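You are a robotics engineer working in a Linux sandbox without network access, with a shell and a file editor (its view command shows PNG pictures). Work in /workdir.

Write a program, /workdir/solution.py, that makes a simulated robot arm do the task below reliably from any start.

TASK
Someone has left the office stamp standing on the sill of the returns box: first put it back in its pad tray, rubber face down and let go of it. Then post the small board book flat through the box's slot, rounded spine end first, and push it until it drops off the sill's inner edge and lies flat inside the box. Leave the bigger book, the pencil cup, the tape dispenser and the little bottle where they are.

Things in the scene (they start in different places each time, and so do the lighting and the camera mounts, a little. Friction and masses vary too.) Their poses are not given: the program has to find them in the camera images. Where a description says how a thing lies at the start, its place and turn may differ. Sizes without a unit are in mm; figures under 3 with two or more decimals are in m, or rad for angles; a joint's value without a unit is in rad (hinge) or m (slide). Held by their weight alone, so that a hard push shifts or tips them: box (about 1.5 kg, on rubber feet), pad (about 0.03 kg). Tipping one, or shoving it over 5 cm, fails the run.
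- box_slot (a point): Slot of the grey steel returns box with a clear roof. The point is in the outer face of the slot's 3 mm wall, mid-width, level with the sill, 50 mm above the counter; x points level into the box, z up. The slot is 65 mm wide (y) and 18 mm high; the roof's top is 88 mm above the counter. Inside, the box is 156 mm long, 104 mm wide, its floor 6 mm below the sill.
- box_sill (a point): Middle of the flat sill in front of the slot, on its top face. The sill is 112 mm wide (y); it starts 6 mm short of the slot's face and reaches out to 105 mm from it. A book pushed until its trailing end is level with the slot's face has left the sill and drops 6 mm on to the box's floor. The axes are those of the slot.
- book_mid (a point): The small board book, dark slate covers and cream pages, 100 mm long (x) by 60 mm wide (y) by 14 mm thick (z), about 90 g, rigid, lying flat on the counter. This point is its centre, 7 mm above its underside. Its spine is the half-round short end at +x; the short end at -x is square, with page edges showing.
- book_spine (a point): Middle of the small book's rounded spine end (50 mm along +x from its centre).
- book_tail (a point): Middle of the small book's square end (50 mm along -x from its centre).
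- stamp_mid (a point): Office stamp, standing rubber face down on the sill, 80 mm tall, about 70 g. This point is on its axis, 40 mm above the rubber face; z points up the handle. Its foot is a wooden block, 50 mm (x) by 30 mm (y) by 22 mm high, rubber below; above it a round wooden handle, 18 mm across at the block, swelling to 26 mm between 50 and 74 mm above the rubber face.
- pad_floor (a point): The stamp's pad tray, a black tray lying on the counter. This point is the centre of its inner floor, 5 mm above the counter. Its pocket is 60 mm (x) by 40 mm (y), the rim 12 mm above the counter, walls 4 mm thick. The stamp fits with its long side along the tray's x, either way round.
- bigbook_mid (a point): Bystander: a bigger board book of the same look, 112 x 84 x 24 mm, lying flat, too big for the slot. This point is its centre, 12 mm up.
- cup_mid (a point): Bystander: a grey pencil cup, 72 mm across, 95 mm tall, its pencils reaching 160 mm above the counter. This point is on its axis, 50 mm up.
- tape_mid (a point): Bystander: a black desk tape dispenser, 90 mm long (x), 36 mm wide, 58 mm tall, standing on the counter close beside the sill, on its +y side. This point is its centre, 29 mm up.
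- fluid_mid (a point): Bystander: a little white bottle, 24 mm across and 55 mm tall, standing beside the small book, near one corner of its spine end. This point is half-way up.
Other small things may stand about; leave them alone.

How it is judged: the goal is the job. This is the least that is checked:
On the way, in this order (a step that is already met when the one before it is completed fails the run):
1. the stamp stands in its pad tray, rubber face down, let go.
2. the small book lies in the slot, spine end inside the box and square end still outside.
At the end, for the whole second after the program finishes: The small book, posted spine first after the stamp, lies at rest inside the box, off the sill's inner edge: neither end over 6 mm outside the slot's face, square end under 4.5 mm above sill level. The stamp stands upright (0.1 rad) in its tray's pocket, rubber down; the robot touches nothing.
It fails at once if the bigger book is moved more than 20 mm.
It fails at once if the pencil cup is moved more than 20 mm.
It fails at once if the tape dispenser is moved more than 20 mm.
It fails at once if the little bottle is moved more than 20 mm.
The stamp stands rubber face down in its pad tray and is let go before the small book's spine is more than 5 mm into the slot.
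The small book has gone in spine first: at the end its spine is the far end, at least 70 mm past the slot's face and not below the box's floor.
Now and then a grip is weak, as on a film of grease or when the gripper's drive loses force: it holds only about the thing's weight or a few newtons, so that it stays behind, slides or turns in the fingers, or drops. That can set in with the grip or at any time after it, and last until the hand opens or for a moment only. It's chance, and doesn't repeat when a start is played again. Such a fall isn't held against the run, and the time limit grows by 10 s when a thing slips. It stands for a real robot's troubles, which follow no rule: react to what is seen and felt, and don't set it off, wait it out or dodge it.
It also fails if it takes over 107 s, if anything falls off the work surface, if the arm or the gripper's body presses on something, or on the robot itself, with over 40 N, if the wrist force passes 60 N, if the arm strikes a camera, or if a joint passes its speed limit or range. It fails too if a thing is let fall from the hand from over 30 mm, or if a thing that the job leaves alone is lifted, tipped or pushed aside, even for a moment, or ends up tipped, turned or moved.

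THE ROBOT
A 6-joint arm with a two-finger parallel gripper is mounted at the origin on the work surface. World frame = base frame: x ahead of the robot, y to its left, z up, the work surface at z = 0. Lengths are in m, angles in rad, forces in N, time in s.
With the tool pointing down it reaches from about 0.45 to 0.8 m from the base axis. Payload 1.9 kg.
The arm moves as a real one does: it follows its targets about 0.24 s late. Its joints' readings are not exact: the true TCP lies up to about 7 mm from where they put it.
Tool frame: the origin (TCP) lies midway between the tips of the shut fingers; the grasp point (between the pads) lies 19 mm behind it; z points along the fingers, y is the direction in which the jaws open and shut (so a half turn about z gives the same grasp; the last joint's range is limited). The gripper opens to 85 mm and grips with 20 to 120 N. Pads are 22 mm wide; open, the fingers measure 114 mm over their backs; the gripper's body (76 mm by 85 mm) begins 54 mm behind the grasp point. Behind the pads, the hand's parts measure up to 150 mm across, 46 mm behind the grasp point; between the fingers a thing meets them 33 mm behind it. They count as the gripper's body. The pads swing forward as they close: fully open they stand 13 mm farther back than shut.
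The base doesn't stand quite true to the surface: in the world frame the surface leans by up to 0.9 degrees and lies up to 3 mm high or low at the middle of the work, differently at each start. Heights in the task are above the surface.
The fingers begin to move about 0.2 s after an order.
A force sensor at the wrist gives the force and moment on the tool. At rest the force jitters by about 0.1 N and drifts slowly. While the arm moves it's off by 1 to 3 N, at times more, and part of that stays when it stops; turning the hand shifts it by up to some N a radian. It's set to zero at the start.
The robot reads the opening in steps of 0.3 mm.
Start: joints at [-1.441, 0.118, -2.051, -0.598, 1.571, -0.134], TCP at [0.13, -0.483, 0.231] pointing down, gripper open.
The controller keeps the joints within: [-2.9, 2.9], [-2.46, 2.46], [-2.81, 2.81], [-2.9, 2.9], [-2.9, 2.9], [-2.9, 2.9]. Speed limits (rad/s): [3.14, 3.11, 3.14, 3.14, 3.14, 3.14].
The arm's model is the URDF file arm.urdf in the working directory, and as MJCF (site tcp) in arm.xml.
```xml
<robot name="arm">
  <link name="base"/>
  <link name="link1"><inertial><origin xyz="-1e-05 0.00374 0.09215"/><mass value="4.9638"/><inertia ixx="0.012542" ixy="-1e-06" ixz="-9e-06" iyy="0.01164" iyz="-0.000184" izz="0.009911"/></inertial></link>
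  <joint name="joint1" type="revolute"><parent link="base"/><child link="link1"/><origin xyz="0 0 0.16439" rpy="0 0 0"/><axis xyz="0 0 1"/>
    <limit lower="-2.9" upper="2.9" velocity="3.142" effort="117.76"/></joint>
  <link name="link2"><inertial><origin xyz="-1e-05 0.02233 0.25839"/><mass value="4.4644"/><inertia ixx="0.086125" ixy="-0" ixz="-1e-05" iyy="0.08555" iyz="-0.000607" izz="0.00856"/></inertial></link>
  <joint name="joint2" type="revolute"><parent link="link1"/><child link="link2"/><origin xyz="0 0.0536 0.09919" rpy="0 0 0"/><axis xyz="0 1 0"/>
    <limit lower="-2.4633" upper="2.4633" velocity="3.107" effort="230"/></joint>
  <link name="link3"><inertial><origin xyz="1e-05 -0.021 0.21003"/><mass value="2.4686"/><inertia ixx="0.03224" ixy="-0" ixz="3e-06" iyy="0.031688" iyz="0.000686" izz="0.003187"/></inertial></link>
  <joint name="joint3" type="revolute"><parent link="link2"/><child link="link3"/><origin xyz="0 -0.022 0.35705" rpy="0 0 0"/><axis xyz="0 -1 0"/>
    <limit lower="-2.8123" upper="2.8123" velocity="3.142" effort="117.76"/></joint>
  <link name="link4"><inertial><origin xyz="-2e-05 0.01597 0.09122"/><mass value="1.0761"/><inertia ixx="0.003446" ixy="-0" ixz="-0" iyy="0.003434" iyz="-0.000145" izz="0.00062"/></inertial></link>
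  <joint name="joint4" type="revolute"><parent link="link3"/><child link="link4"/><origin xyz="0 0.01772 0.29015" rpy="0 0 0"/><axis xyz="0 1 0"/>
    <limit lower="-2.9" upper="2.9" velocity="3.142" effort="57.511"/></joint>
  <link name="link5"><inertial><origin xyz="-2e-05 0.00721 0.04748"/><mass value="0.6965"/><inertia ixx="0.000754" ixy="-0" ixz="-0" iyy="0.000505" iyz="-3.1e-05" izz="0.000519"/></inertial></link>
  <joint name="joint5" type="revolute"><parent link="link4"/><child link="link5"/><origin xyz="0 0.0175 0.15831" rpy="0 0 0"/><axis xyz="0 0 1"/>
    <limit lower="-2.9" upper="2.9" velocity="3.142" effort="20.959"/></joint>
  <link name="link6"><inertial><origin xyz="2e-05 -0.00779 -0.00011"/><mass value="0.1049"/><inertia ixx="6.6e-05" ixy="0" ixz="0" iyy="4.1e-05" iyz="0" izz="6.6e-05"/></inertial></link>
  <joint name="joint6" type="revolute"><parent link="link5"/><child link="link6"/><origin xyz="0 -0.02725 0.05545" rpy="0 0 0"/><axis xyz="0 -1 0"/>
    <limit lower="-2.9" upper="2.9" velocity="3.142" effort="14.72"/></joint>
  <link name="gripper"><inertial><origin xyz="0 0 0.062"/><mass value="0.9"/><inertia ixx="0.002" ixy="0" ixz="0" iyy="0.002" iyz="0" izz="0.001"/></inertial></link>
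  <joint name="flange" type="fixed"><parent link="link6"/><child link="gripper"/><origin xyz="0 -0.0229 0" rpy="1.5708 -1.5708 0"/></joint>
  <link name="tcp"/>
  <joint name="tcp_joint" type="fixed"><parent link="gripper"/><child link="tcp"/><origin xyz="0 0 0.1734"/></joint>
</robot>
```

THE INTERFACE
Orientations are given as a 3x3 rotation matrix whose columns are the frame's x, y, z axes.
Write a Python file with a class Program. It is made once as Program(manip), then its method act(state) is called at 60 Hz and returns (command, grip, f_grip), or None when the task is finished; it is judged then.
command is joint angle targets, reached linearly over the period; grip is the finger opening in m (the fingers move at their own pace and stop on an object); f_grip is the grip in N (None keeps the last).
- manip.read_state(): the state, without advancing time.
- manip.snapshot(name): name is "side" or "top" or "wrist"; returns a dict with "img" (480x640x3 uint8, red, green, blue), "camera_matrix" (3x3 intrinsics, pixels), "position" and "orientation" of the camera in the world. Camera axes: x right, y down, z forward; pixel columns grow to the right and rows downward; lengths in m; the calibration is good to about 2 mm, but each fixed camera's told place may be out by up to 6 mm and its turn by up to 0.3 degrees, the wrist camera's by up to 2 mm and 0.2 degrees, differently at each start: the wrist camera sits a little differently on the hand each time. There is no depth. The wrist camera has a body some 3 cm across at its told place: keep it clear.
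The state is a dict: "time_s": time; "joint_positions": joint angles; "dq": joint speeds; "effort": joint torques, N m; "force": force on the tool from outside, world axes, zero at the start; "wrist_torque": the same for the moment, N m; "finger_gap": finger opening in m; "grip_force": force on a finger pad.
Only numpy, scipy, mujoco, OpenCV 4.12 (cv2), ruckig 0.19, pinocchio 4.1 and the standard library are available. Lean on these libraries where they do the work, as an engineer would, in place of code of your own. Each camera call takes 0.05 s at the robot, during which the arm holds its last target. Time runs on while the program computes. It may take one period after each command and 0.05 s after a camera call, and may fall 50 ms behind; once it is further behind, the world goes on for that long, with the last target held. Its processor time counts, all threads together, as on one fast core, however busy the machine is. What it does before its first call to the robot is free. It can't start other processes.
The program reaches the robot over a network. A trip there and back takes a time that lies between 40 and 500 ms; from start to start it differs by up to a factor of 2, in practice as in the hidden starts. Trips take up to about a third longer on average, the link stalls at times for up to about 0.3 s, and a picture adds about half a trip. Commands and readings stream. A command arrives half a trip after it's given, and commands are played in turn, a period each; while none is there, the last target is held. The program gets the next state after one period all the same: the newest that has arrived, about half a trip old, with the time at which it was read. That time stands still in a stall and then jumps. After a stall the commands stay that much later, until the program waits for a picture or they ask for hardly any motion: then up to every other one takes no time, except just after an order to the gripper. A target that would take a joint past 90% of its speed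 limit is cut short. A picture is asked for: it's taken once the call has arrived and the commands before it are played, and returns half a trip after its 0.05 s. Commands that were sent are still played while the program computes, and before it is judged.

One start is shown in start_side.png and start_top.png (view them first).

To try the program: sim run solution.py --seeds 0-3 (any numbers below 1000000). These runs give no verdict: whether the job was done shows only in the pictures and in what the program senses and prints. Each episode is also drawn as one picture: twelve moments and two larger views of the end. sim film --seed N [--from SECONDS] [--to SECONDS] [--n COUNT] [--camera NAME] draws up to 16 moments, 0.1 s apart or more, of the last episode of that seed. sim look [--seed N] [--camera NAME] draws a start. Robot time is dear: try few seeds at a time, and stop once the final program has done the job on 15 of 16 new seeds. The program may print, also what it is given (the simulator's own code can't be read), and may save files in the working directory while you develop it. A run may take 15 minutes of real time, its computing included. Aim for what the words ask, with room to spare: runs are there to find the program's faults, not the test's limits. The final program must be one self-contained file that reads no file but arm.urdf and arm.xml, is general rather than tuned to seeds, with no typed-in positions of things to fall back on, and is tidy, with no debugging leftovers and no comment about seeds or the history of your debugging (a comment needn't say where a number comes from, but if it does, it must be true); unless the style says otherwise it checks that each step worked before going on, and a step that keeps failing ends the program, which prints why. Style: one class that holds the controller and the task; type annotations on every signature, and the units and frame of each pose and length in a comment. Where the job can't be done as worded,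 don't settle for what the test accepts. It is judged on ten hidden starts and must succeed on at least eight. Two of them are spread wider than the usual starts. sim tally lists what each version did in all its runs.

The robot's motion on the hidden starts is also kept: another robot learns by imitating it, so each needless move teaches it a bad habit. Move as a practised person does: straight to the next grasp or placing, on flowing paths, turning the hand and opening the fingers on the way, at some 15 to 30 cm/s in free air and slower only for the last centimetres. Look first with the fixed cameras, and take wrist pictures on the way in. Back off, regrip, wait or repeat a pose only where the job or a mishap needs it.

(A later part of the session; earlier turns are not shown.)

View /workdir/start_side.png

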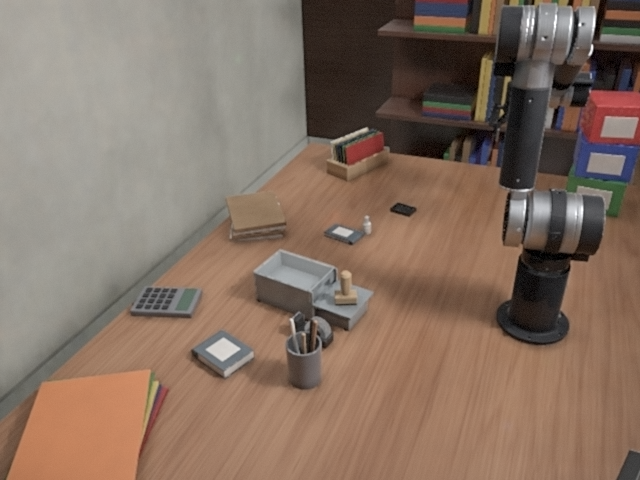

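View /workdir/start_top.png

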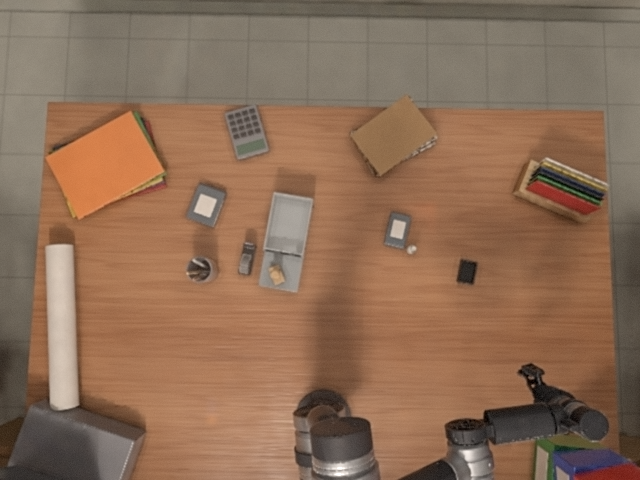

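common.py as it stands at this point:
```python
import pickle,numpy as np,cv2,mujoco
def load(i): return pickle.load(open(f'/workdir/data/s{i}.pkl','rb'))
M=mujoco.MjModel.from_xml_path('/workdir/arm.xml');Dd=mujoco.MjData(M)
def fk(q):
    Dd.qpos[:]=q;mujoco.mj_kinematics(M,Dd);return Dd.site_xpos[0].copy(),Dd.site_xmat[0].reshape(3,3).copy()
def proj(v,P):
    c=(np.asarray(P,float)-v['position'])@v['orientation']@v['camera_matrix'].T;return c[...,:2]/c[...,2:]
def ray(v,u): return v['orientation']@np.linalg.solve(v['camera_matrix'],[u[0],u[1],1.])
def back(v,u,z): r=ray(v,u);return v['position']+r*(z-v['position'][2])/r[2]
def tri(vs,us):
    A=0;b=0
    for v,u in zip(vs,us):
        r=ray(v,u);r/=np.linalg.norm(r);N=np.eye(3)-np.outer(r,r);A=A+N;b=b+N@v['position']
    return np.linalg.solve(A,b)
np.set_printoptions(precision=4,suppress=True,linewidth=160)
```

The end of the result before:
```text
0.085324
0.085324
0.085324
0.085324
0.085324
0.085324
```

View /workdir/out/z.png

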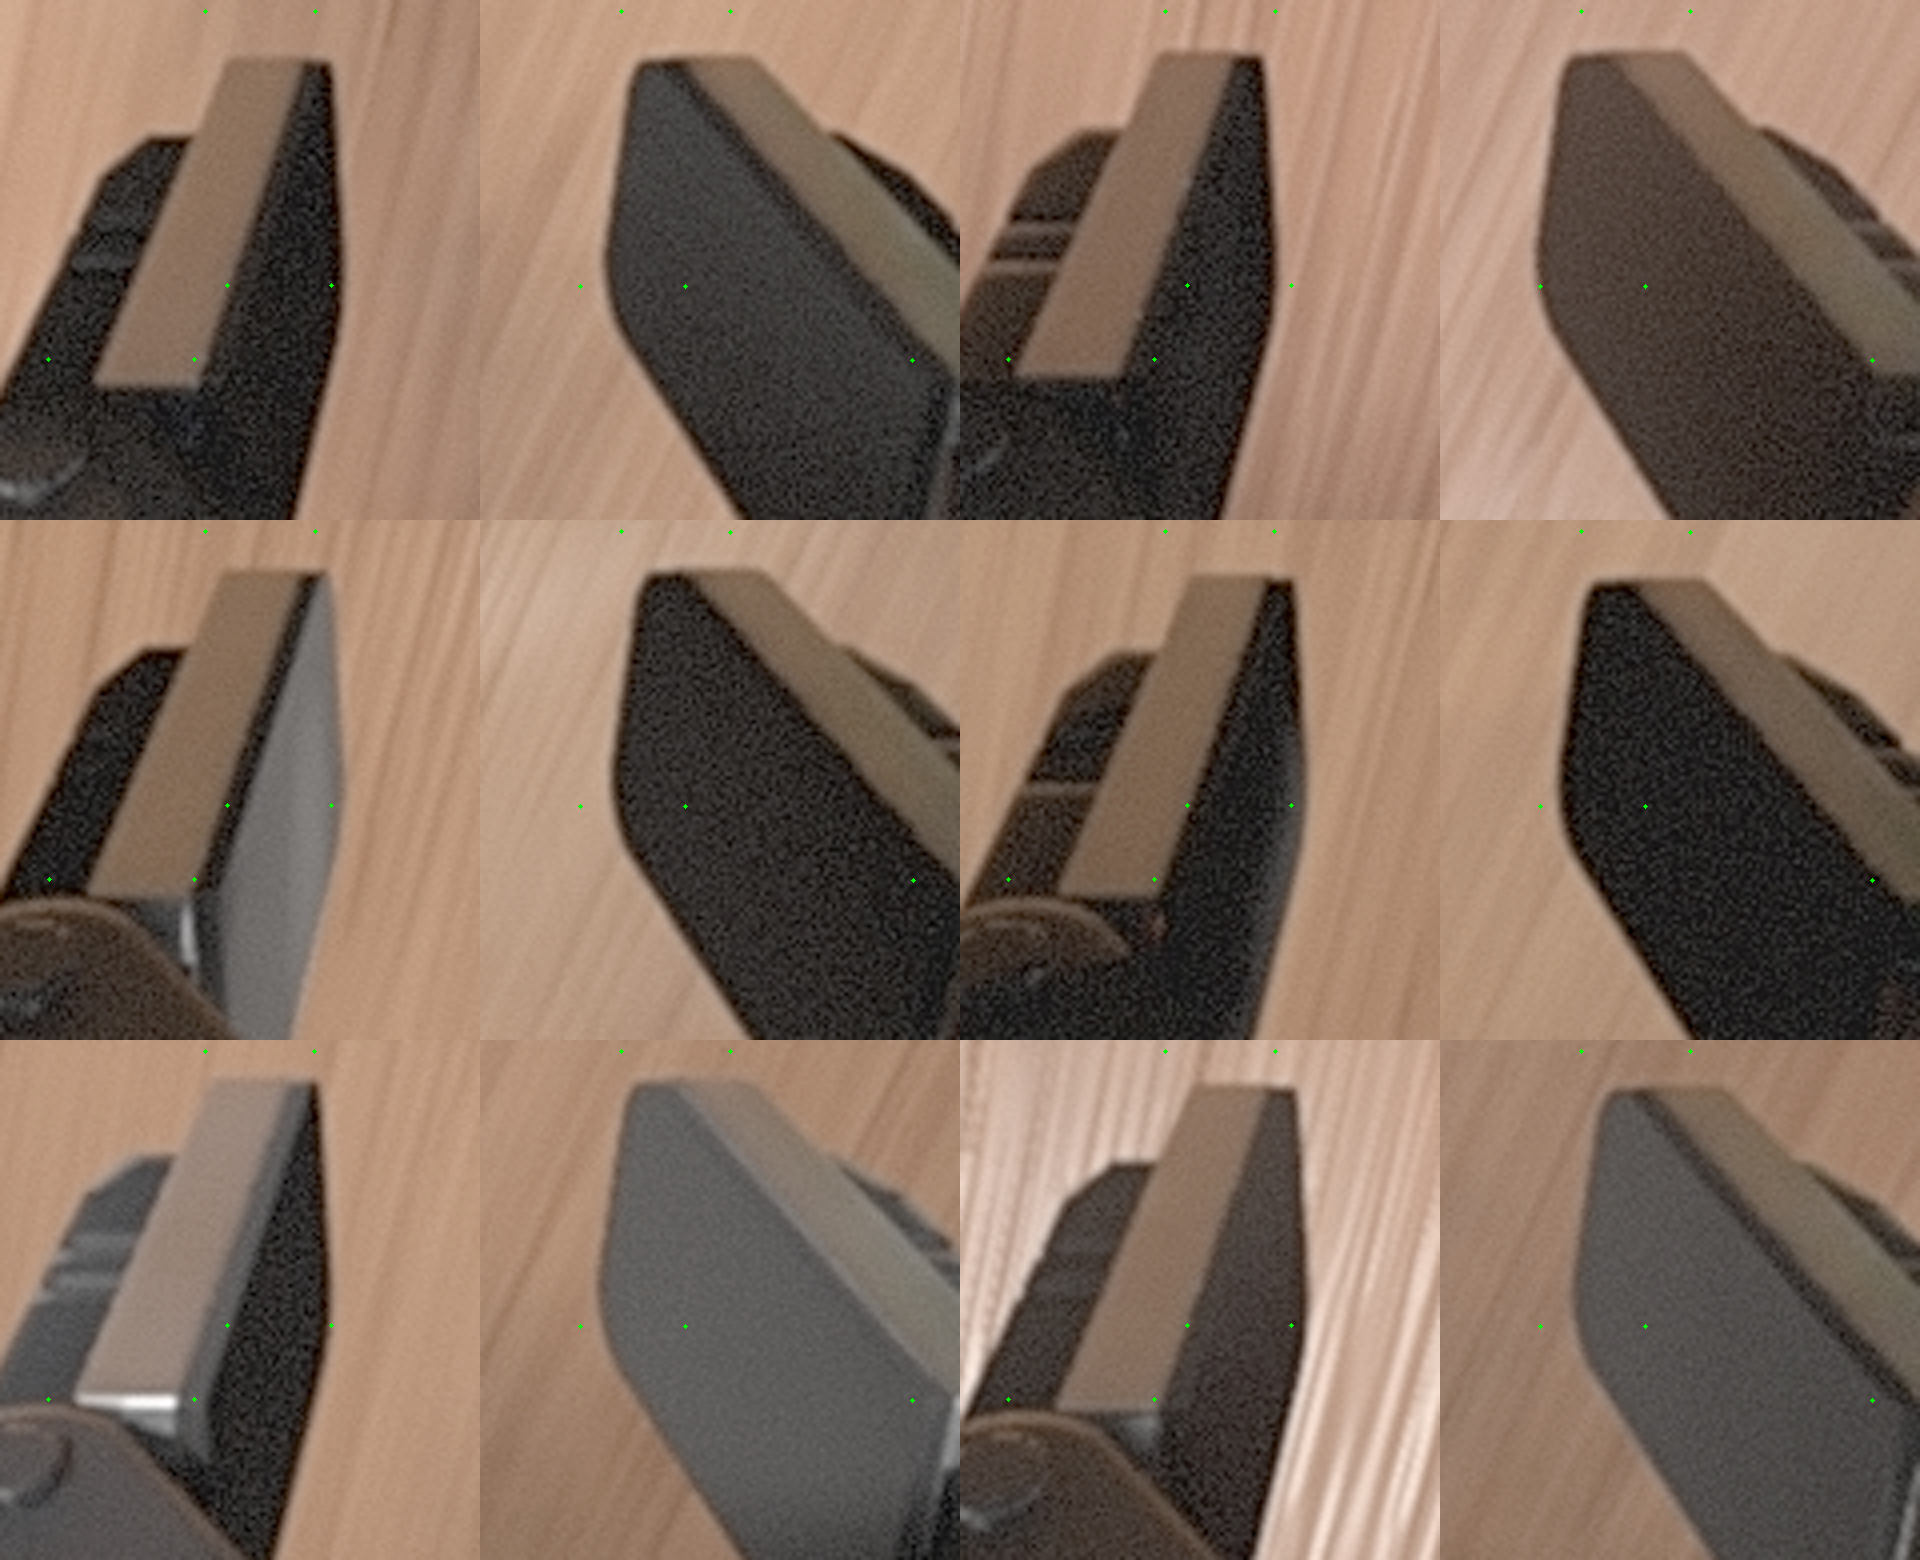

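```bash
cd /workdir; cat > v1.py <<'E'
from common import *
import time
from scipy.spatial import ConvexHull
from scipy.spatial.transform import Rotation as Ro
def pose(p,yaw=0.):
    T=np.eye(4);T[:3,:3]=Ro.from_rotvec([0,0,yaw]).as_matrix();T[:3,3]=p;return T
def app(T,P): return P@T[:3,:3].T+T[:3,3]
def cuboid(x,y,z): return np.array([(a,b,c) for a in x for b in y for c in z],float)*1e-3
def lathe(*rings,n=12):
    return np.array([(r*np.cos(a),r*np.sin(a),z) for r,z in rings for a in np.arange(n)*2*np.pi/n])*1e-3
def part(V,contrast,mark=False,step=.003):
    h=ConvexHull(V);rows=[]
    for i,nb in enumerate(h.neighbors):
        for j in nb[nb>i]:
            n1,n2=h.equations[i,:3],h.equations[j,:3]
            if n1@n2>.9999: continue
            a,b=V[np.intersect1d(h.simplices[i],h.simplices[j])];L=np.linalg.norm(b-a);n=max(1,round(L/step)) 
            if L<.002: continue
            rows+=[np.r_[a+(b-a)*(k+.5)/n,(b-a)/L,n1,n2] for k in range(n) if n<4 or 0<k<n-1]
    return dict(V=V,E=np.array(rows),c=contrast,mark=mark)
def view(v):
    im=v['img'].astype('f4');T=np.eye(4);T[:3,:3]=v['orientation'];T[:3,3]=v['position']
    F=cv2.transform(im,np.array([[.299,.587,.114],[1,0,-1]],'f4'))
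    return dict(F=F,K=v['camera_matrix'],T=T,img=v['img'])
def pr(w,P):
    c=(P-w['T'][:3,3])@w['T'][:3,:3]@w['K'].T;return c[...,:2]/c[...,2:]
def sil(w,model,T,hide=()):
    eye=app(np.linalg.inv(T),w['T'][:3,3]);out=[]
    def paint(m,V): cv2.fillConvexPoly(m,cv2.convexHull(pr(w,V).round().astype('i4')),1)
    base=np.ones((480,640),'u1');base[6:-6,6:-6]=0
    for V in hide: paint(base,V)
    for k,p in enumerate(model):
        E=p['E'];d=E[:,:3]-eye;E=E[((d*E[:,6:9]).sum(1)*(d*E[:,9:]).sum(1))<0]
        m=base.copy()
        if not p['mark']:
            for o in model:
                if o is not p and not o['mark']: paint(m,app(T,o['V']))
        m=cv2.dilate(m,np.ones((5,5),'u1'))
        u=pr(w,app(T,E[:,:3]));t=pr(w,app(T,E[:,:3]+1e-3*E[:,3:6]))-u
        n=np.c_[t[:,1],-t[:,0]]/np.linalg.norm(t,axis=1)[:,None]
        n*=np.sign((n*(pr(w,app(T,p['V'].mean(0)))-u)).sum(1))[:,None]
        ij=np.clip(u.round().astype(int),0,[639,479]);ok=m[ij[:,1],ij[:,0]]==0
        out.append(np.c_[E[:,:3],u,n,np.tile(p['c'],(len(E),1)),np.full(len(E),k)][ok])
    return np.vstack(out)
def measure(w,S,r):
    s=np.arange(-r-1,r+1.01,.5);u,n,c=S[:,3:5],S[:,5:7],S[:,7:9];t=n[:,::-1]*[1,-1]
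    prof=0
    for o in(-2,-1,0,1,2):
        g=((u+o*t)[:,None]+s[None,:,None]*n[:,None]).astype('f4');prof=prof+cv2.remap(w['F'],g,None,cv2.INTER_CUBIC)/5
    g=(prof[:,2:]-prof[:,:-2]);s=s[1:-1]
    agree=np.maximum((g*c[:,None]).sum(2),0)
    mag=np.hypot(g[...,0],g[...,1]*(c[:,1:]!=0))
    peak=(mag[:,1:-1]>=mag[:,2:])&(mag[:,1:-1]>mag[:,:-2])
    sc=(mag*agree)[:,1:-1]*peak;k=sc.argmax(1)+1;i=np.arange(len(S))
    a,b,d=mag[i,k-1],mag[i,k],mag[i,k+1]
    off=s[k]+.25*(a-d)/np.minimum(a-2*b+d,-1e-6)
    return off,sc.max(1)>9
def fit(w,model,T0,sig,hide=(),rs=(8,4,2.5),T=None):
    T=T0.copy() if T is None else T;W=np.diag(1/np.array(sig)**2)
    for r in rs:
        S=sil(w,model,T,hide);off,ok=measure(w,S,r);N=len(S);S0=S;S=S[ok];n=S[:,5:7];tgt=(n*S[:,3:5]).sum(1)+off[ok]
        for it in range(4):
            P=app(T,S[:,:3]);u=pr(w,P);e=tgt-(n*u).sum(1)
            G=np.stack([((pr(w,P+1e-5*a)-u)*n).sum(1)/1e-5 for a in np.eye(3)],1)
            J=np.c_[G,np.cross(P-T[:3,3],G)];wt=1/(1+(e/(r/(2+it)))**2)**2
            d=np.r_[T0[:3,3]-T[:3,3],Ro.from_matrix(T0[:3,:3]@T[:3,:3].T).as_rotvec()]
            H=J.T@(J*wt[:,None])+W;x=np.linalg.solve(H,J.T@(wt*e)+W@d)
            T=T.copy();T[:3,3]+=x[:3];T[:3,:3]=Ro.from_rotvec(x[3:]).as_matrix()@T[:3,:3]
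    return T,dict(S=S,S0=S0,e=e,q=(abs(e)<1).sum()/N,cov=np.linalg.inv(H),tgt=tgt)
def search(w,model,T0,hide=(),R=50,yaws=(-.06,0,.06)):
    F=cv2.pyrDown(w['F']);r=R//2
    G=np.dstack([cv2.Sobel(F,-1,1,0,scale=.25),cv2.Sobel(F,-1,0,1,scale=.25)]);G=cv2.copyMakeBorder(G,r,r,r,r,0)
    best=(-1e9,)
    for y in yaws:
        T=T0@pose([0,0,0],y);S=sil(w,model,T,hide)[::2];acc=0
        for row in S:
            i,j=(row[3:5]/2).round().astype(int);acc=acc+np.clip(G[j:j+2*r+1,i:i+2*r+1]@np.outer(row[5:7],row[7:9]).ravel().astype('f4'),-15,15)
        _,m,_,loc=cv2.minMaxLoc(acc/len(S))
        if m>best[0]: best=(m,T,(np.array(loc)-r)*2,S[:,:3].mean(0))
    m,T,sh,c=best;c=app(T,c);u=pr(w,c)+sh;d=w['T'][:3,:3]@np.linalg.solve(w['K'],np.r_[u,1]);e=w['T'][:3,3]
    T[:3,3]+=e+d*(c[2]-e[2])/d[2]-c;return T,m
def draw(w,infos,s=2):
    im=cv2.resize(w['img'],None,fx=s,fy=s,interpolation=cv2.INTER_CUBIC)
    for I in infos:
        for u in I['S0'][:,3:5]: cv2.circle(im,tuple(((u+.5)*s-.5).round().astype(int).tolist()),1,(0,0,255),-1)
        for r,e in zip(I['S'],I['e']):
            a=(r[3:5]+.5)*s-.5;b=a+r[5:7]*e*10*s
            cv2.line(im,tuple(a.round().astype(int).tolist()),tuple(b.round().astype(int).tolist()),(0,255,0) if abs(e)<1 else (255,0,0))
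    return im
def show(T): return np.r_[T[:3,3]*1000,Ro.from_matrix(T[:3,:3]).as_euler('xyz',degrees=True)].round(2)
def hand(w,gap):
    Tc=np.eye(4);Tc[:3,3]=[0.0796,-0.0177,-0.1415];Tc[:3,:3]=[[0,-.9501,-.312],[1,0,0],[0,-.312,.9501]];Tt=w['T']@np.linalg.inv(Tc)
    b=.0572-np.sqrt(.0575**2-(gap/2-.0057)**2);b*=1e3;g=gap*500
    return [app(Tt,V) for s in(-1,1) for V in(cuboid((-12,12),(s*(g-1),s*(g+15)),(-b+1,-b-40)),cuboid((-20,20),(s*(g-3),s*(g+36)),(-b-36,-b-60)))]
BOX=[part(cuboid((-105,-6),(-56,56),(-4,0)),(0,-1)),part(cuboid((-6,163),(-56,56),(-47,36)),(0,-1)),part(cuboid((0,3),(-50,50),(35,35.1)),(1,0),True)]
STAMP=[part(cuboid((-25,25),(-15,15),(0,22)),(0,1)),part(lathe((9,22),(13,50),(13,74),(10,80)),(0,1))]
TRAY=[part(cuboid((-34,34),(-24,24),(-5,7)),(-1,0))]
sp=np.array([(43+7*np.sin(a),y,7*np.cos(a)) for a in np.linspace(0,np.pi,9) for y in(-30,30)])*1e-3
BOOK=[part(np.vstack([sp,cuboid((-50,),(-30,30),(-7,7))]),(0,-1)),part(cuboid((-29,21),(-18,18),(7,7.1)),(1,0),True)]
if __name__=='__main__':
    P,L=pickle.load(open('data/ex0.pkl','rb'));o=[]
    sig=[.02,.02,.01,.015,.015,.1]
    for k in(0,1,2,4):
        t=time.process_time()
        w=view(P[k]);h=hand(w,P[k]['st']['finger_gap'])
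        Ts,m=search(w,STAMP,pose([.488,.017,.05],-1.1),h,yaws=np.arange(-3,4)*.1);Ts,Is=fit(w,STAMP,Ts,sig,h)
        h2=h+[app(Ts,p['V']) for p in STAMP]
        Tb,m2=search(w,BOX,pose([.54,0,.05],-.35),h2);Tb,Ib=fit(w,BOX,Tb,sig,h2)
        print(k,'stamp',show(Ts),Is['q'],'box',show(Tb),Ib['q'],m,m2,time.process_time()-t)
        if k>1:o.append(draw(w,[Is,Ib]))
    for k,Mo,T in((5,TRAY,pose([.628,-.352,.005],-.7)),(7,BOOK,pose([.522,.394,.007],3.1)),(8,BOOK,pose([.522,.394,.007],3.1))):
        w=view(P[k]);h=hand(w,P[k]['st']['finger_gap']);T,m=search(w,Mo,T,h);T,I=fit(w,Mo,T,sig,h);print(k,show(T),I['q'],m)
        if k!=7:o.append(draw(w,[I]))
    cv2.imwrite('out/z.png',np.vstack([np.hstack([a[:850,200:1200] for a in o[i:i+2]]) for i in(0,2)])[...,::-1])
E
python v1.py
```

View /workdir/out/z.png

```text
0 stamp [486.87  15.73  56.66   0.63   0.21 -64.53] 0.819672131147541 box [540.47  -5.04  58.04   1.18  -0.82 -19.33] 0.9326424870466321 14.684490203857422 11.993488311767578 0.07352833400000014
1 stamp [486.39  16.16  55.08   1.08   0.58 -65.02] 0.819672131147541 box [540.53  -4.98  58.05   1.2   -0.83 -19.34] 0.9528795811518325 14.728395462036133 12.430665016174316 0.06709386299999998
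2 stamp [486.66  15.44  56.79   0.31   0.61 -64.77] 0.7058823529411765 box [540.15  -5.32  57.61   1.41  -0.78 -19.36] 0.8681318681318682 13.103095054626465 10.91976261138916 0.06710911899999994
4 stamp [485.45  15.12  57.02  -0.37   0.27 -64.8 ] 0.9056603773584906 box [540.11  -4.89  57.75   1.17  -0.99 -19.16] 0.9414634146341463 14.883146286010742 11.768425941467285 0.06597334800000021
5 [ 620.17 -360.81   -4.87    0.18   -0.2   -39.58] 0.7761194029850746 13.007377624511719
7 [519.49 394.9   16.82  -0.37   0.33 177.38] 0.9868421052631579 12.892424583435059
8 [519.36 394.72  16.72  -0.29   0.25 177.35] 0.993421052631579 9.429226875305176
```

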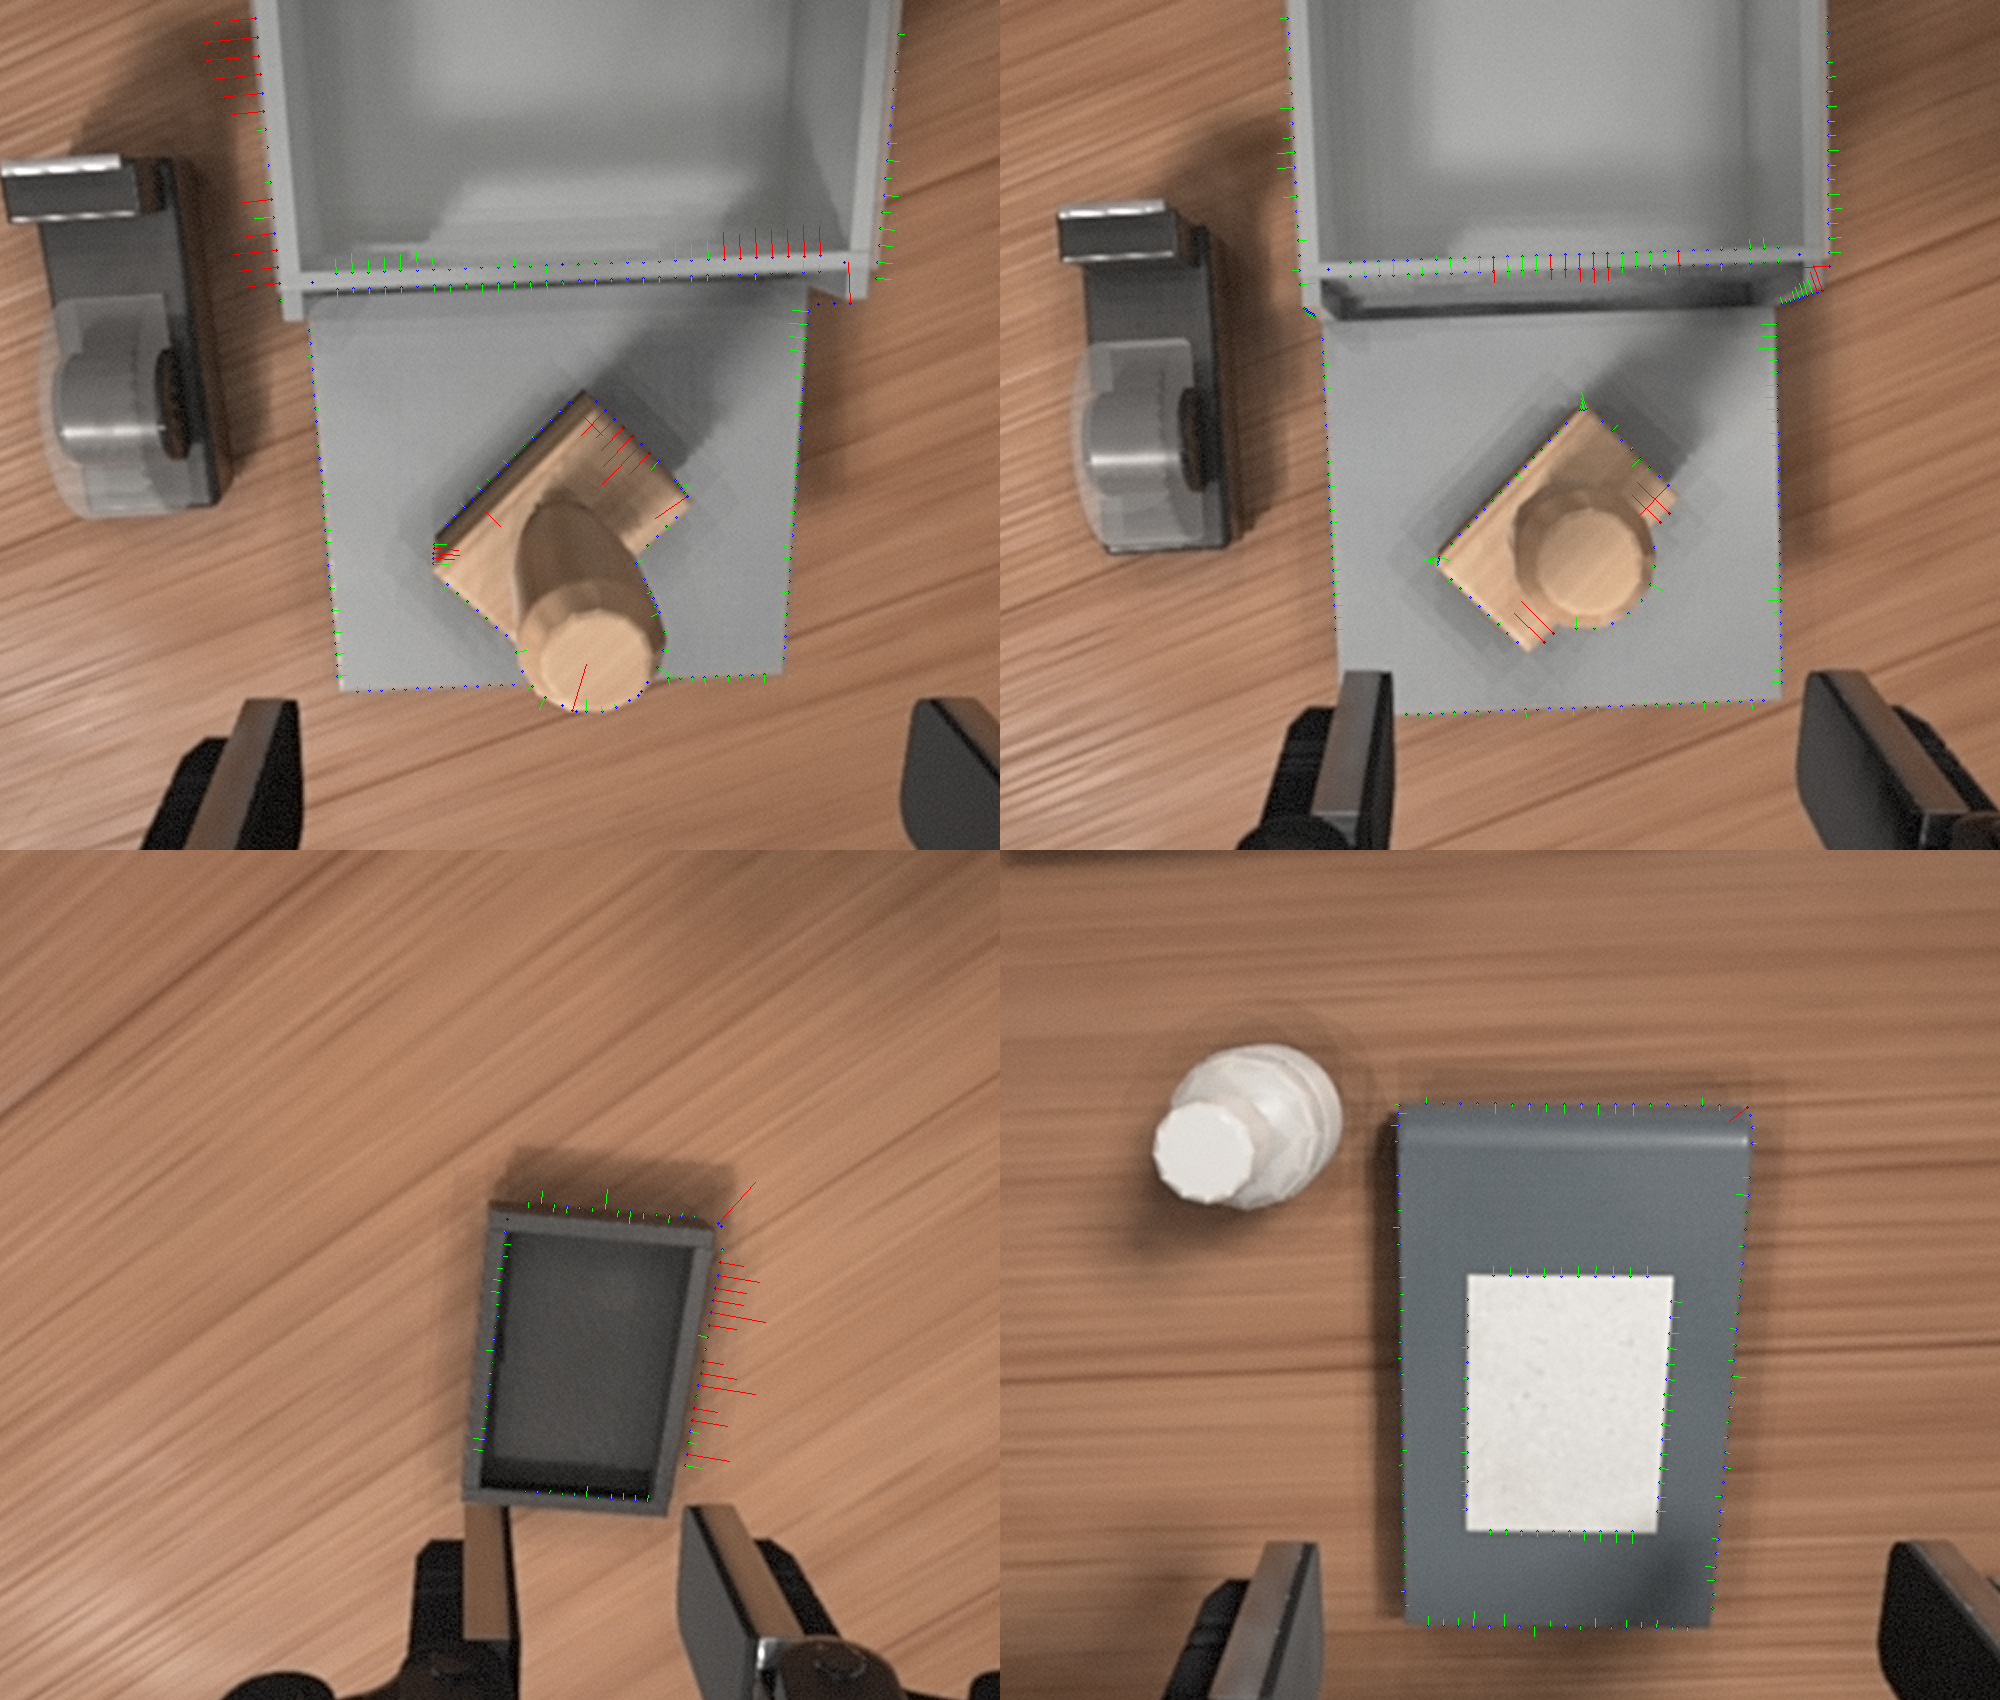

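```bash
cd /workdir; cat > t2.py <<'E'
from v1 import *
from scipy.optimize import minimize
def pads(g,hw,t,rc,tip):
    prof=[(s*(hw-rc+rc*np.sin(a)),tip-rc+rc*np.cos(a)) for s in(-1,1) for a in np.linspace(0,np.pi/2,5)]+[(-hw,tip-37),(hw,tip-37)]
    out=[]
    for s in(-1,1):
        out.append(part(np.array([(x,s*y,z) for x,z in prof for y in(g,g+t)])*1e-3,(-1,0),step=.0012))
    return out
def hide(g,Tt): return [app(Tt,V) for s in(-1,1) for V in(cuboid((-8,8),(s*(g+8),s*(g+16)),(-21,-50)),cuboid((-20,20),(s*(g-3),s*(g+36)),(-52,-70)))]
W=[]
for i in range(16):
    d=load(i);p,R=fk(d['st']['joint_positions']);T=np.eye(4);T[:3,:3]=R;T[:3,3]=p;W.append((view(d['wrist']),T))
sig=[.002]*3+[1e-5]*3
par=[42.6,11,6.5,5,-13.1];Ts=[T.copy() for w,T in W]
def run(par,rs):
    M_=pads(*par);o=[]
    for k,(w,T) in enumerate(W):
        Tf,I=fit(w,M_,T,sig,hide(42.6,Ts[k]),rs=rs,T=Ts[k]);o.append((Tf,I))
    return o
def cost(x):
    o=run([42.6,x[0],x[1],x[2],-13.1],(3,));return np.mean([np.mean(np.minimum(I['e']**2,1)) for T,I in o])
Ts=[T for T,I in run(par,(10,5,3))]
r=minimize(cost,[11,6.5,5],method='Nelder-Mead',options=dict(maxfev=50,initial_simplex=[[11,6.5,5],[10.5,6.5,5],[11,7.2,5],[11,6.5,4]]));print(r.x,r.fun)
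o=run([42.6,*r.x,-13.1],(5,3));D=np.array([(np.linalg.inv(T0)@T)[:3,3]*1000 for (w,T0),(T,I) in zip(W,o)]);print(np.c_[D,[I['q'] for T,I in o]],D.mean(0),D.std(0))
cv2.imwrite('out/z.png',np.vstack([np.hstack([draw(W[k][0],[o[k][1]],4)[1350:,a:a+480] for k in ks for a in(660,2080)]) for ks in((0,1),(12,13))])[...,::-1])
E
python t2.py
```

View /workdir/out/z.png

```text
[10.7661  6.4423  4.6405] 0.06028801297103298
[[-0.974   1.1584 -0.4506  1.    ]
 [-0.7186 -0.8216 -0.2043  1.    ]
 [-1.3993  0.766   0.1433  1.    ]
 [ 0.2479  0.5939 -0.7324  1.    ]
 [ 0.348   0.6028  1.7032  1.    ]
 [ 1.3004  0.9484  0.8374  1.    ]
 [-0.0029  1.1663 -1.2051  1.    ]
 [ 0.0859 -0.0011 -0.5123  1.    ]
 [-0.5449 -0.1939 -0.4345  0.9839]
 [-0.0141  1.3143 -0.3978  1.    ]
 [-1.1325 -0.7111  1.0018  1.    ]
 [-1.5972  1.0613  0.3604  1.    ]
 [ 0.5202  0.308  -0.8554  1.    ]
 [-0.0061  1.4668 -0.7273  1.    ]
 [-0.8985  0.973  -0.1193  1.    ]
 [ 0.2371 -1.2817 -0.7366  0.9538]] [-0.2843  0.4594 -0.1456] [0.7614 0.8076 0.7532]
```

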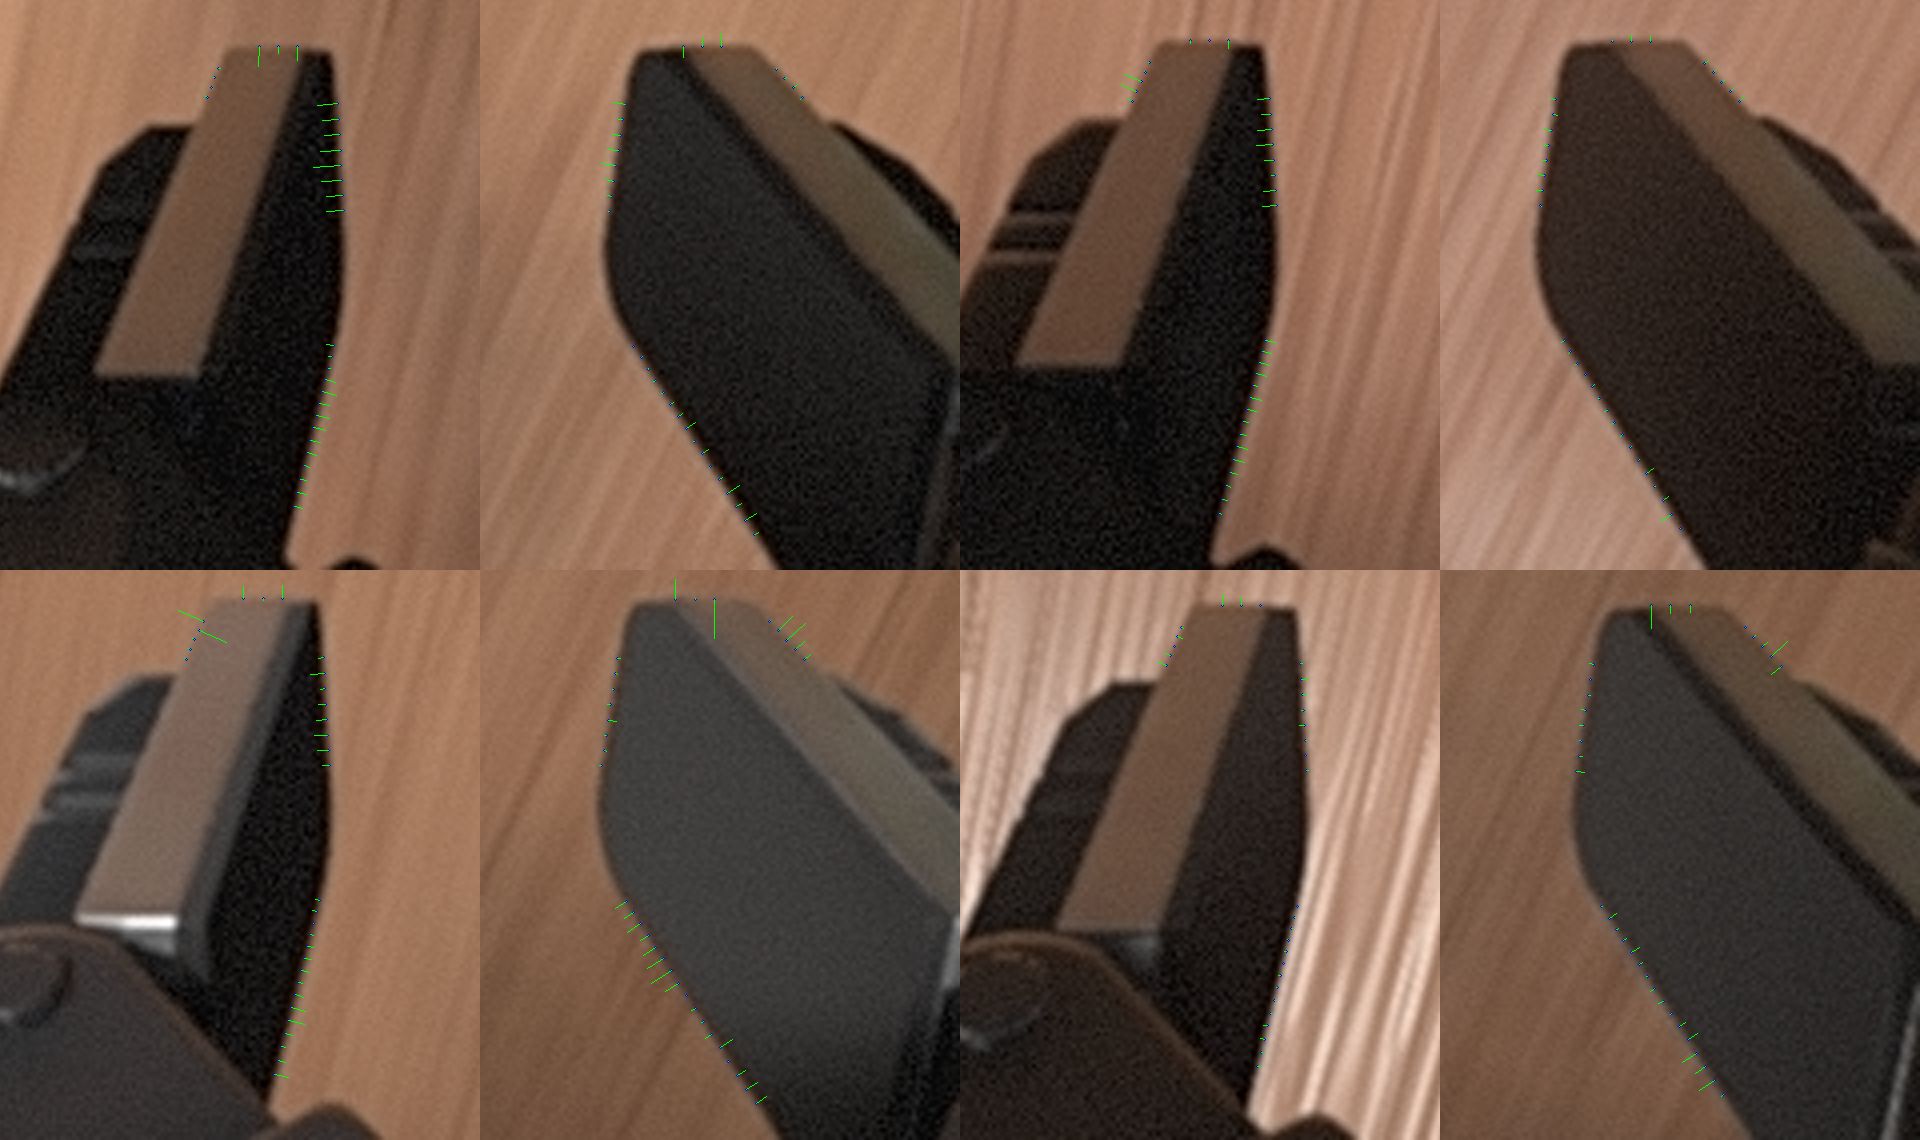

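```bash
cd /workdir; cat > t3.py <<'E'
from v1 import *
RES=.004
def plan(w,z,lo,hi):
    Y,Wm=w['F'][...,0],w['F'][...,1];r=Wm/(Y+10)
    A=np.array([[RES,0,lo[0]],[0,RES,lo[1]],[0,0,z],[0,0,1]]);H=w['K']@np.linalg.inv(w['T'])[:3]@A
    sz=tuple(((np.array(hi)-lo)/RES).astype(int).tolist())
    I=cv2.warpPerspective(cv2.GaussianBlur(np.dstack([r,Y]),(0,0),.6),H,sz,flags=cv2.INTER_LINEAR|cv2.WARP_INVERSE_MAP)
    m=np.median(I[::4,::4],axis=(0,1))
    loc=cv2.medianBlur(np.clip(I[::3,::3,1],1,255).astype('u1'),21);loc=cv2.resize(loc,sz).astype('f4')
    return np.dstack([np.clip((.8-I[...,0]/m[0])/.6,0,1),np.clip(np.log((I[...,1]+1)/loc),-1,.5)]).astype('f4')
LOOK=dict(box=[((-105,163,56,0),(1,0))],big=[((-56,56,42,0),(1,-.2)),((-32,24,25,0),(1,.45))],book=[((-50,50,30,0),(1,-.2)),((-29,21,18,0),(1,.45))],
 tray=[((-34,34,24,0),(.5,-.9))],cup=[((0,0,0,37),(.75,-.4))],bottle=[((0,0,0,13),(.9,.4))],tape=[((-45,45,18,0),(.6,-.6))])
def match(I,lo,layers,yaws,allow):
    J=np.dstack([I,(I**2).sum(2)]);n=int((max(np.hypot(max(-l[0][0],l[0][1]),l[0][2])+l[0][3] for l in layers)+16)/4)+1
    J=cv2.copyMakeBorder(J,n,n,n,n,0);g=np.mgrid[-n:n+1,-n:n+1]*4.;tot=np.full(I.shape[:2],-9,'f4');arg=np.zeros(I.shape[:2])
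    for y in yaws:
        X,Y=g[1]*np.cos(y)+g[0]*np.sin(y),-g[1]*np.sin(y)+g[0]*np.cos(y);T=np.zeros(X.shape+(2,));m=None
        for (a,b,h,r),c in layers:
            dx,dy=np.maximum(a-X,X-b),abs(Y)-h;d=np.hypot(np.maximum(dx,0),np.maximum(dy,0))+np.minimum(np.maximum(dx,dy),0)-r
            T+=np.clip(.5-d/6,0,1)[...,None]*(c-T)
            if m is None:m=d<14
        s=cv2.matchTemplate(J,np.dstack([2*T,-1.*m]).astype('f4'),cv2.TM_CCORR)/(T**2).sum()
        arg[s>tot]=y;tot=np.maximum(tot,s)
    tot[~allow]=-9;_,s,_,l=cv2.minMaxLoc(tot);t2=tot.copy();cv2.circle(t2,l,12,-9,-1)
    return np.r_[np.array(l)*RES+lo,arg[l[1],l[0]]],s,t2.max()
lo,hi=np.array([.2,-.62]),np.array([.92,.62]);o=[]
for i in range(16):
    t=time.process_time();w=view(load(i)['top']);r={};s=''
    Is={z:plan(w,z,lo,hi) for z in(.012,.06)};G=np.mgrid[:Is[.06].shape[0],:Is[.06].shape[1]]*RES;X,Y=G[1]+lo[0],G[0]+lo[1];free=X>0
    for n,z,ys in(('box',.06,np.radians(np.arange(-48,49,4))),('big',.012,np.radians(np.arange(0,360,15))),('book',.012,np.radians(np.arange(0,360,10))),('bottle',.012,[0]),('tape',.012,None),('tray',.012,np.radians(np.arange(0,180,10))),('cup',.06,[0])):
        al=free
        if n=='bottle': al=abs(np.hypot(X-r['book'][0],Y-r['book'][1])-.075)<.03
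        if n=='tape':
            b=r['box'];ys=b[2]+np.arange(-2,3)*.1;c=app(pose([*b[:2],0],b[2]),np.array([-.05,.1,0]));al=np.hypot(X-c[0],Y-c[1])<.04
        r[n],a,b=match(Is[z],lo,LOOK[n],ys,al);s+=f' {n} {a:.2f}/{b:.2f}'
        c,sn=np.cos(r[n][2]),np.sin(r[n][2]);u=(X-r[n][0])*c+(Y-r[n][1])*sn;v=-(X-r[n][0])*sn+(Y-r[n][1])*c;(a,b,h,rr),_=LOOK[n][0]
        free=free&~((u>(a-rr-20)/1e3)&(u<(b+rr+20)/1e3)&(abs(v)<(h+rr+20)/1e3))
    rel=lambda a,b:(app(np.linalg.inv(pose([*r[a][:2],0],r[a][2])),np.r_[r[b][:2],0])[:2]*1000).round()
    print(i,s,round(time.process_time()-t,2),rel('book','bottle'),rel('box','tape'),r['box'].round(2))
    im=w['img'].copy()
    for n,p in r.items():
        (a,b,h,rr),_=LOOK[n][0];cv2.polylines(im,[pr(w,app(pose([*p[:2],.06 if n in('box','cup') else .012],p[2]),np.array([(a-rr,-h-rr,0),(b+rr,-h-rr,0),(b+rr,h+rr,0),(a-rr,h+rr,0)])/1e3)).round().astype('i4')],1,(0,255,0) if n!='tray' else(0,0,255))
    o.append(im[100:340,110:530])
cv2.imwrite('out/z.png',np.vstack([np.hstack(o[i:i+4]) for i in range(0,16,4)])[...,::-1])
E
python t3.py
```

View /workdir/out/z.png

```text
0  box 0.89/0.71 big 0.90/0.73 book 0.89/0.60 bottle 0.24/0.04 tape 0.46/0.05 tray 0.85/0.46 cup 0.64/0.26 5.28 [52. 44.] [-17. 105.] [ 0.54 -0.   -0.35]
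1  box 0.89/0.75 big 0.92/0.69 book 0.91/0.62 bottle 0.78/0.05 tape 0.54/-9.00 tray 0.86/0.41 cup 0.67/0.32 5.01 [43. 57.] [-43.  96.] [ 0.64 -0.02  0.28]
2  box 0.86/0.72 big 0.93/0.67 book 0.87/0.58 bottle 0.17/0.06 tape 0.23/-0.15 tray 0.82/0.44 cup 0.46/0.31 5.08 [52. 50.] [-39. 105.] [ 0.55  0.08 -0.28]
3  box 0.85/0.73 big 0.90/0.77 book 0.88/0.68 bottle 0.31/0.25 tape 0.44/0.07 tray 0.85/0.53 cup 0.52/0.40 5.16 [ 52. -87.] [-41. 107.] [0.63 0.01 0.07]
4  box 0.91/0.74 big 0.94/0.68 book 0.93/0.66 bottle 0.47/0.04 tape 0.61/0.08 tray 0.85/0.48 cup 0.59/0.57 5.17 [44. 52.] [-35. 107.] [ 0.52  0.05 -0.28]
5  box 0.86/0.70 big 0.90/0.68 book 0.93/0.60 bottle 0.63/0.06 tape 0.22/-9.00 tray 0.82/0.54 cup 0.54/0.46 5.23 [52. 49.] [-47. 106.] [ 0.64  0.1  -0.14]
6  box 0.92/0.76 big 0.93/0.70 book 0.91/0.69 bottle 0.57/0.05 tape 0.72/-9.00 tray 0.82/0.59 cup 0.71/0.47 5.06 [54. 51.] [-55. 104.] [ 0.52  0.08 -0.07]
7  box 0.84/0.72 big 0.92/0.72 book 0.94/0.65 bottle 0.69/0.05 tape 0.44/0.10 tray 0.83/0.51 cup 0.62/0.34 4.99 [40. 56.] [-35. 108.] [ 0.52  0.12 -0.14]
8  box 0.88/0.71 big 0.90/0.71 book 0.94/0.59 bottle 0.53/0.06 tape 0.45/-0.07 tray 0.87/0.49 cup 0.59/0.41 4.98 [44. 52.] [-43. 107.] [0.56 0.1  0.21]
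9  box 0.89/0.72 big 0.90/0.69 book 0.94/0.66 bottle 0.73/0.06 tape 0.41/0.02 tray 0.86/0.49 cup 0.50/0.30 5.04 [53. 55.] [-27. 104.] [0.56 0.01 0.21]
10  box 0.88/0.72 big 0.91/0.68 book 0.92/0.65 bottle 0.58/0.04 tape 0.62/0.04 tray 0.84/0.64 cup 0.51/0.31 4.99 [50. 52.] [-43. 105.] [ 0.67  0.04 -0.21]
11  box 0.87/0.71 big 0.94/0.70 book 0.95/0.65 bottle 0.65/0.06 tape 0.48/-9.00 tray 0.86/0.38 cup 0.58/0.39 4.95 [52. 50.] [-51. 105.] [ 0.47 -0.11 -0.35]
12  box 0.87/0.70 big 0.93/0.69 book 0.87/0.61 bottle 0.31/0.05 tape 0.04/-0.06 tray 0.82/0.52 cup 0.45/0.28 4.93 [44. 52.] [-31. 108.] [ 0.58  0.02 -0.21]
13  box 0.88/0.76 big 0.91/0.78 book 0.88/0.65 bottle 0.65/0.34 tape 0.57/-9.00 tray 0.85/0.49 cup 0.55/0.36 4.95 [56. 64.] [-55. 105.] [ 0.63  0.02 -0.14]
14  box 0.85/0.71 big 0.86/0.70 book 0.90/0.62 bottle 0.39/0.06 tape 0.22/-0.78 tray 0.78/0.53 cup 0.50/0.37 4.99 [44. 52.] [-52. 110.] [0.5  0.07 0.28]
15  box 0.89/0.73 big 0.94/0.69 book 0.92/0.70 bottle 0.70/0.06 tape 0.57/0.16 tray 0.81/0.53 cup 0.59/0.38 5.05 [44. 54.] [-42. 104.] [ 0.57  0.01 -0.28]
```

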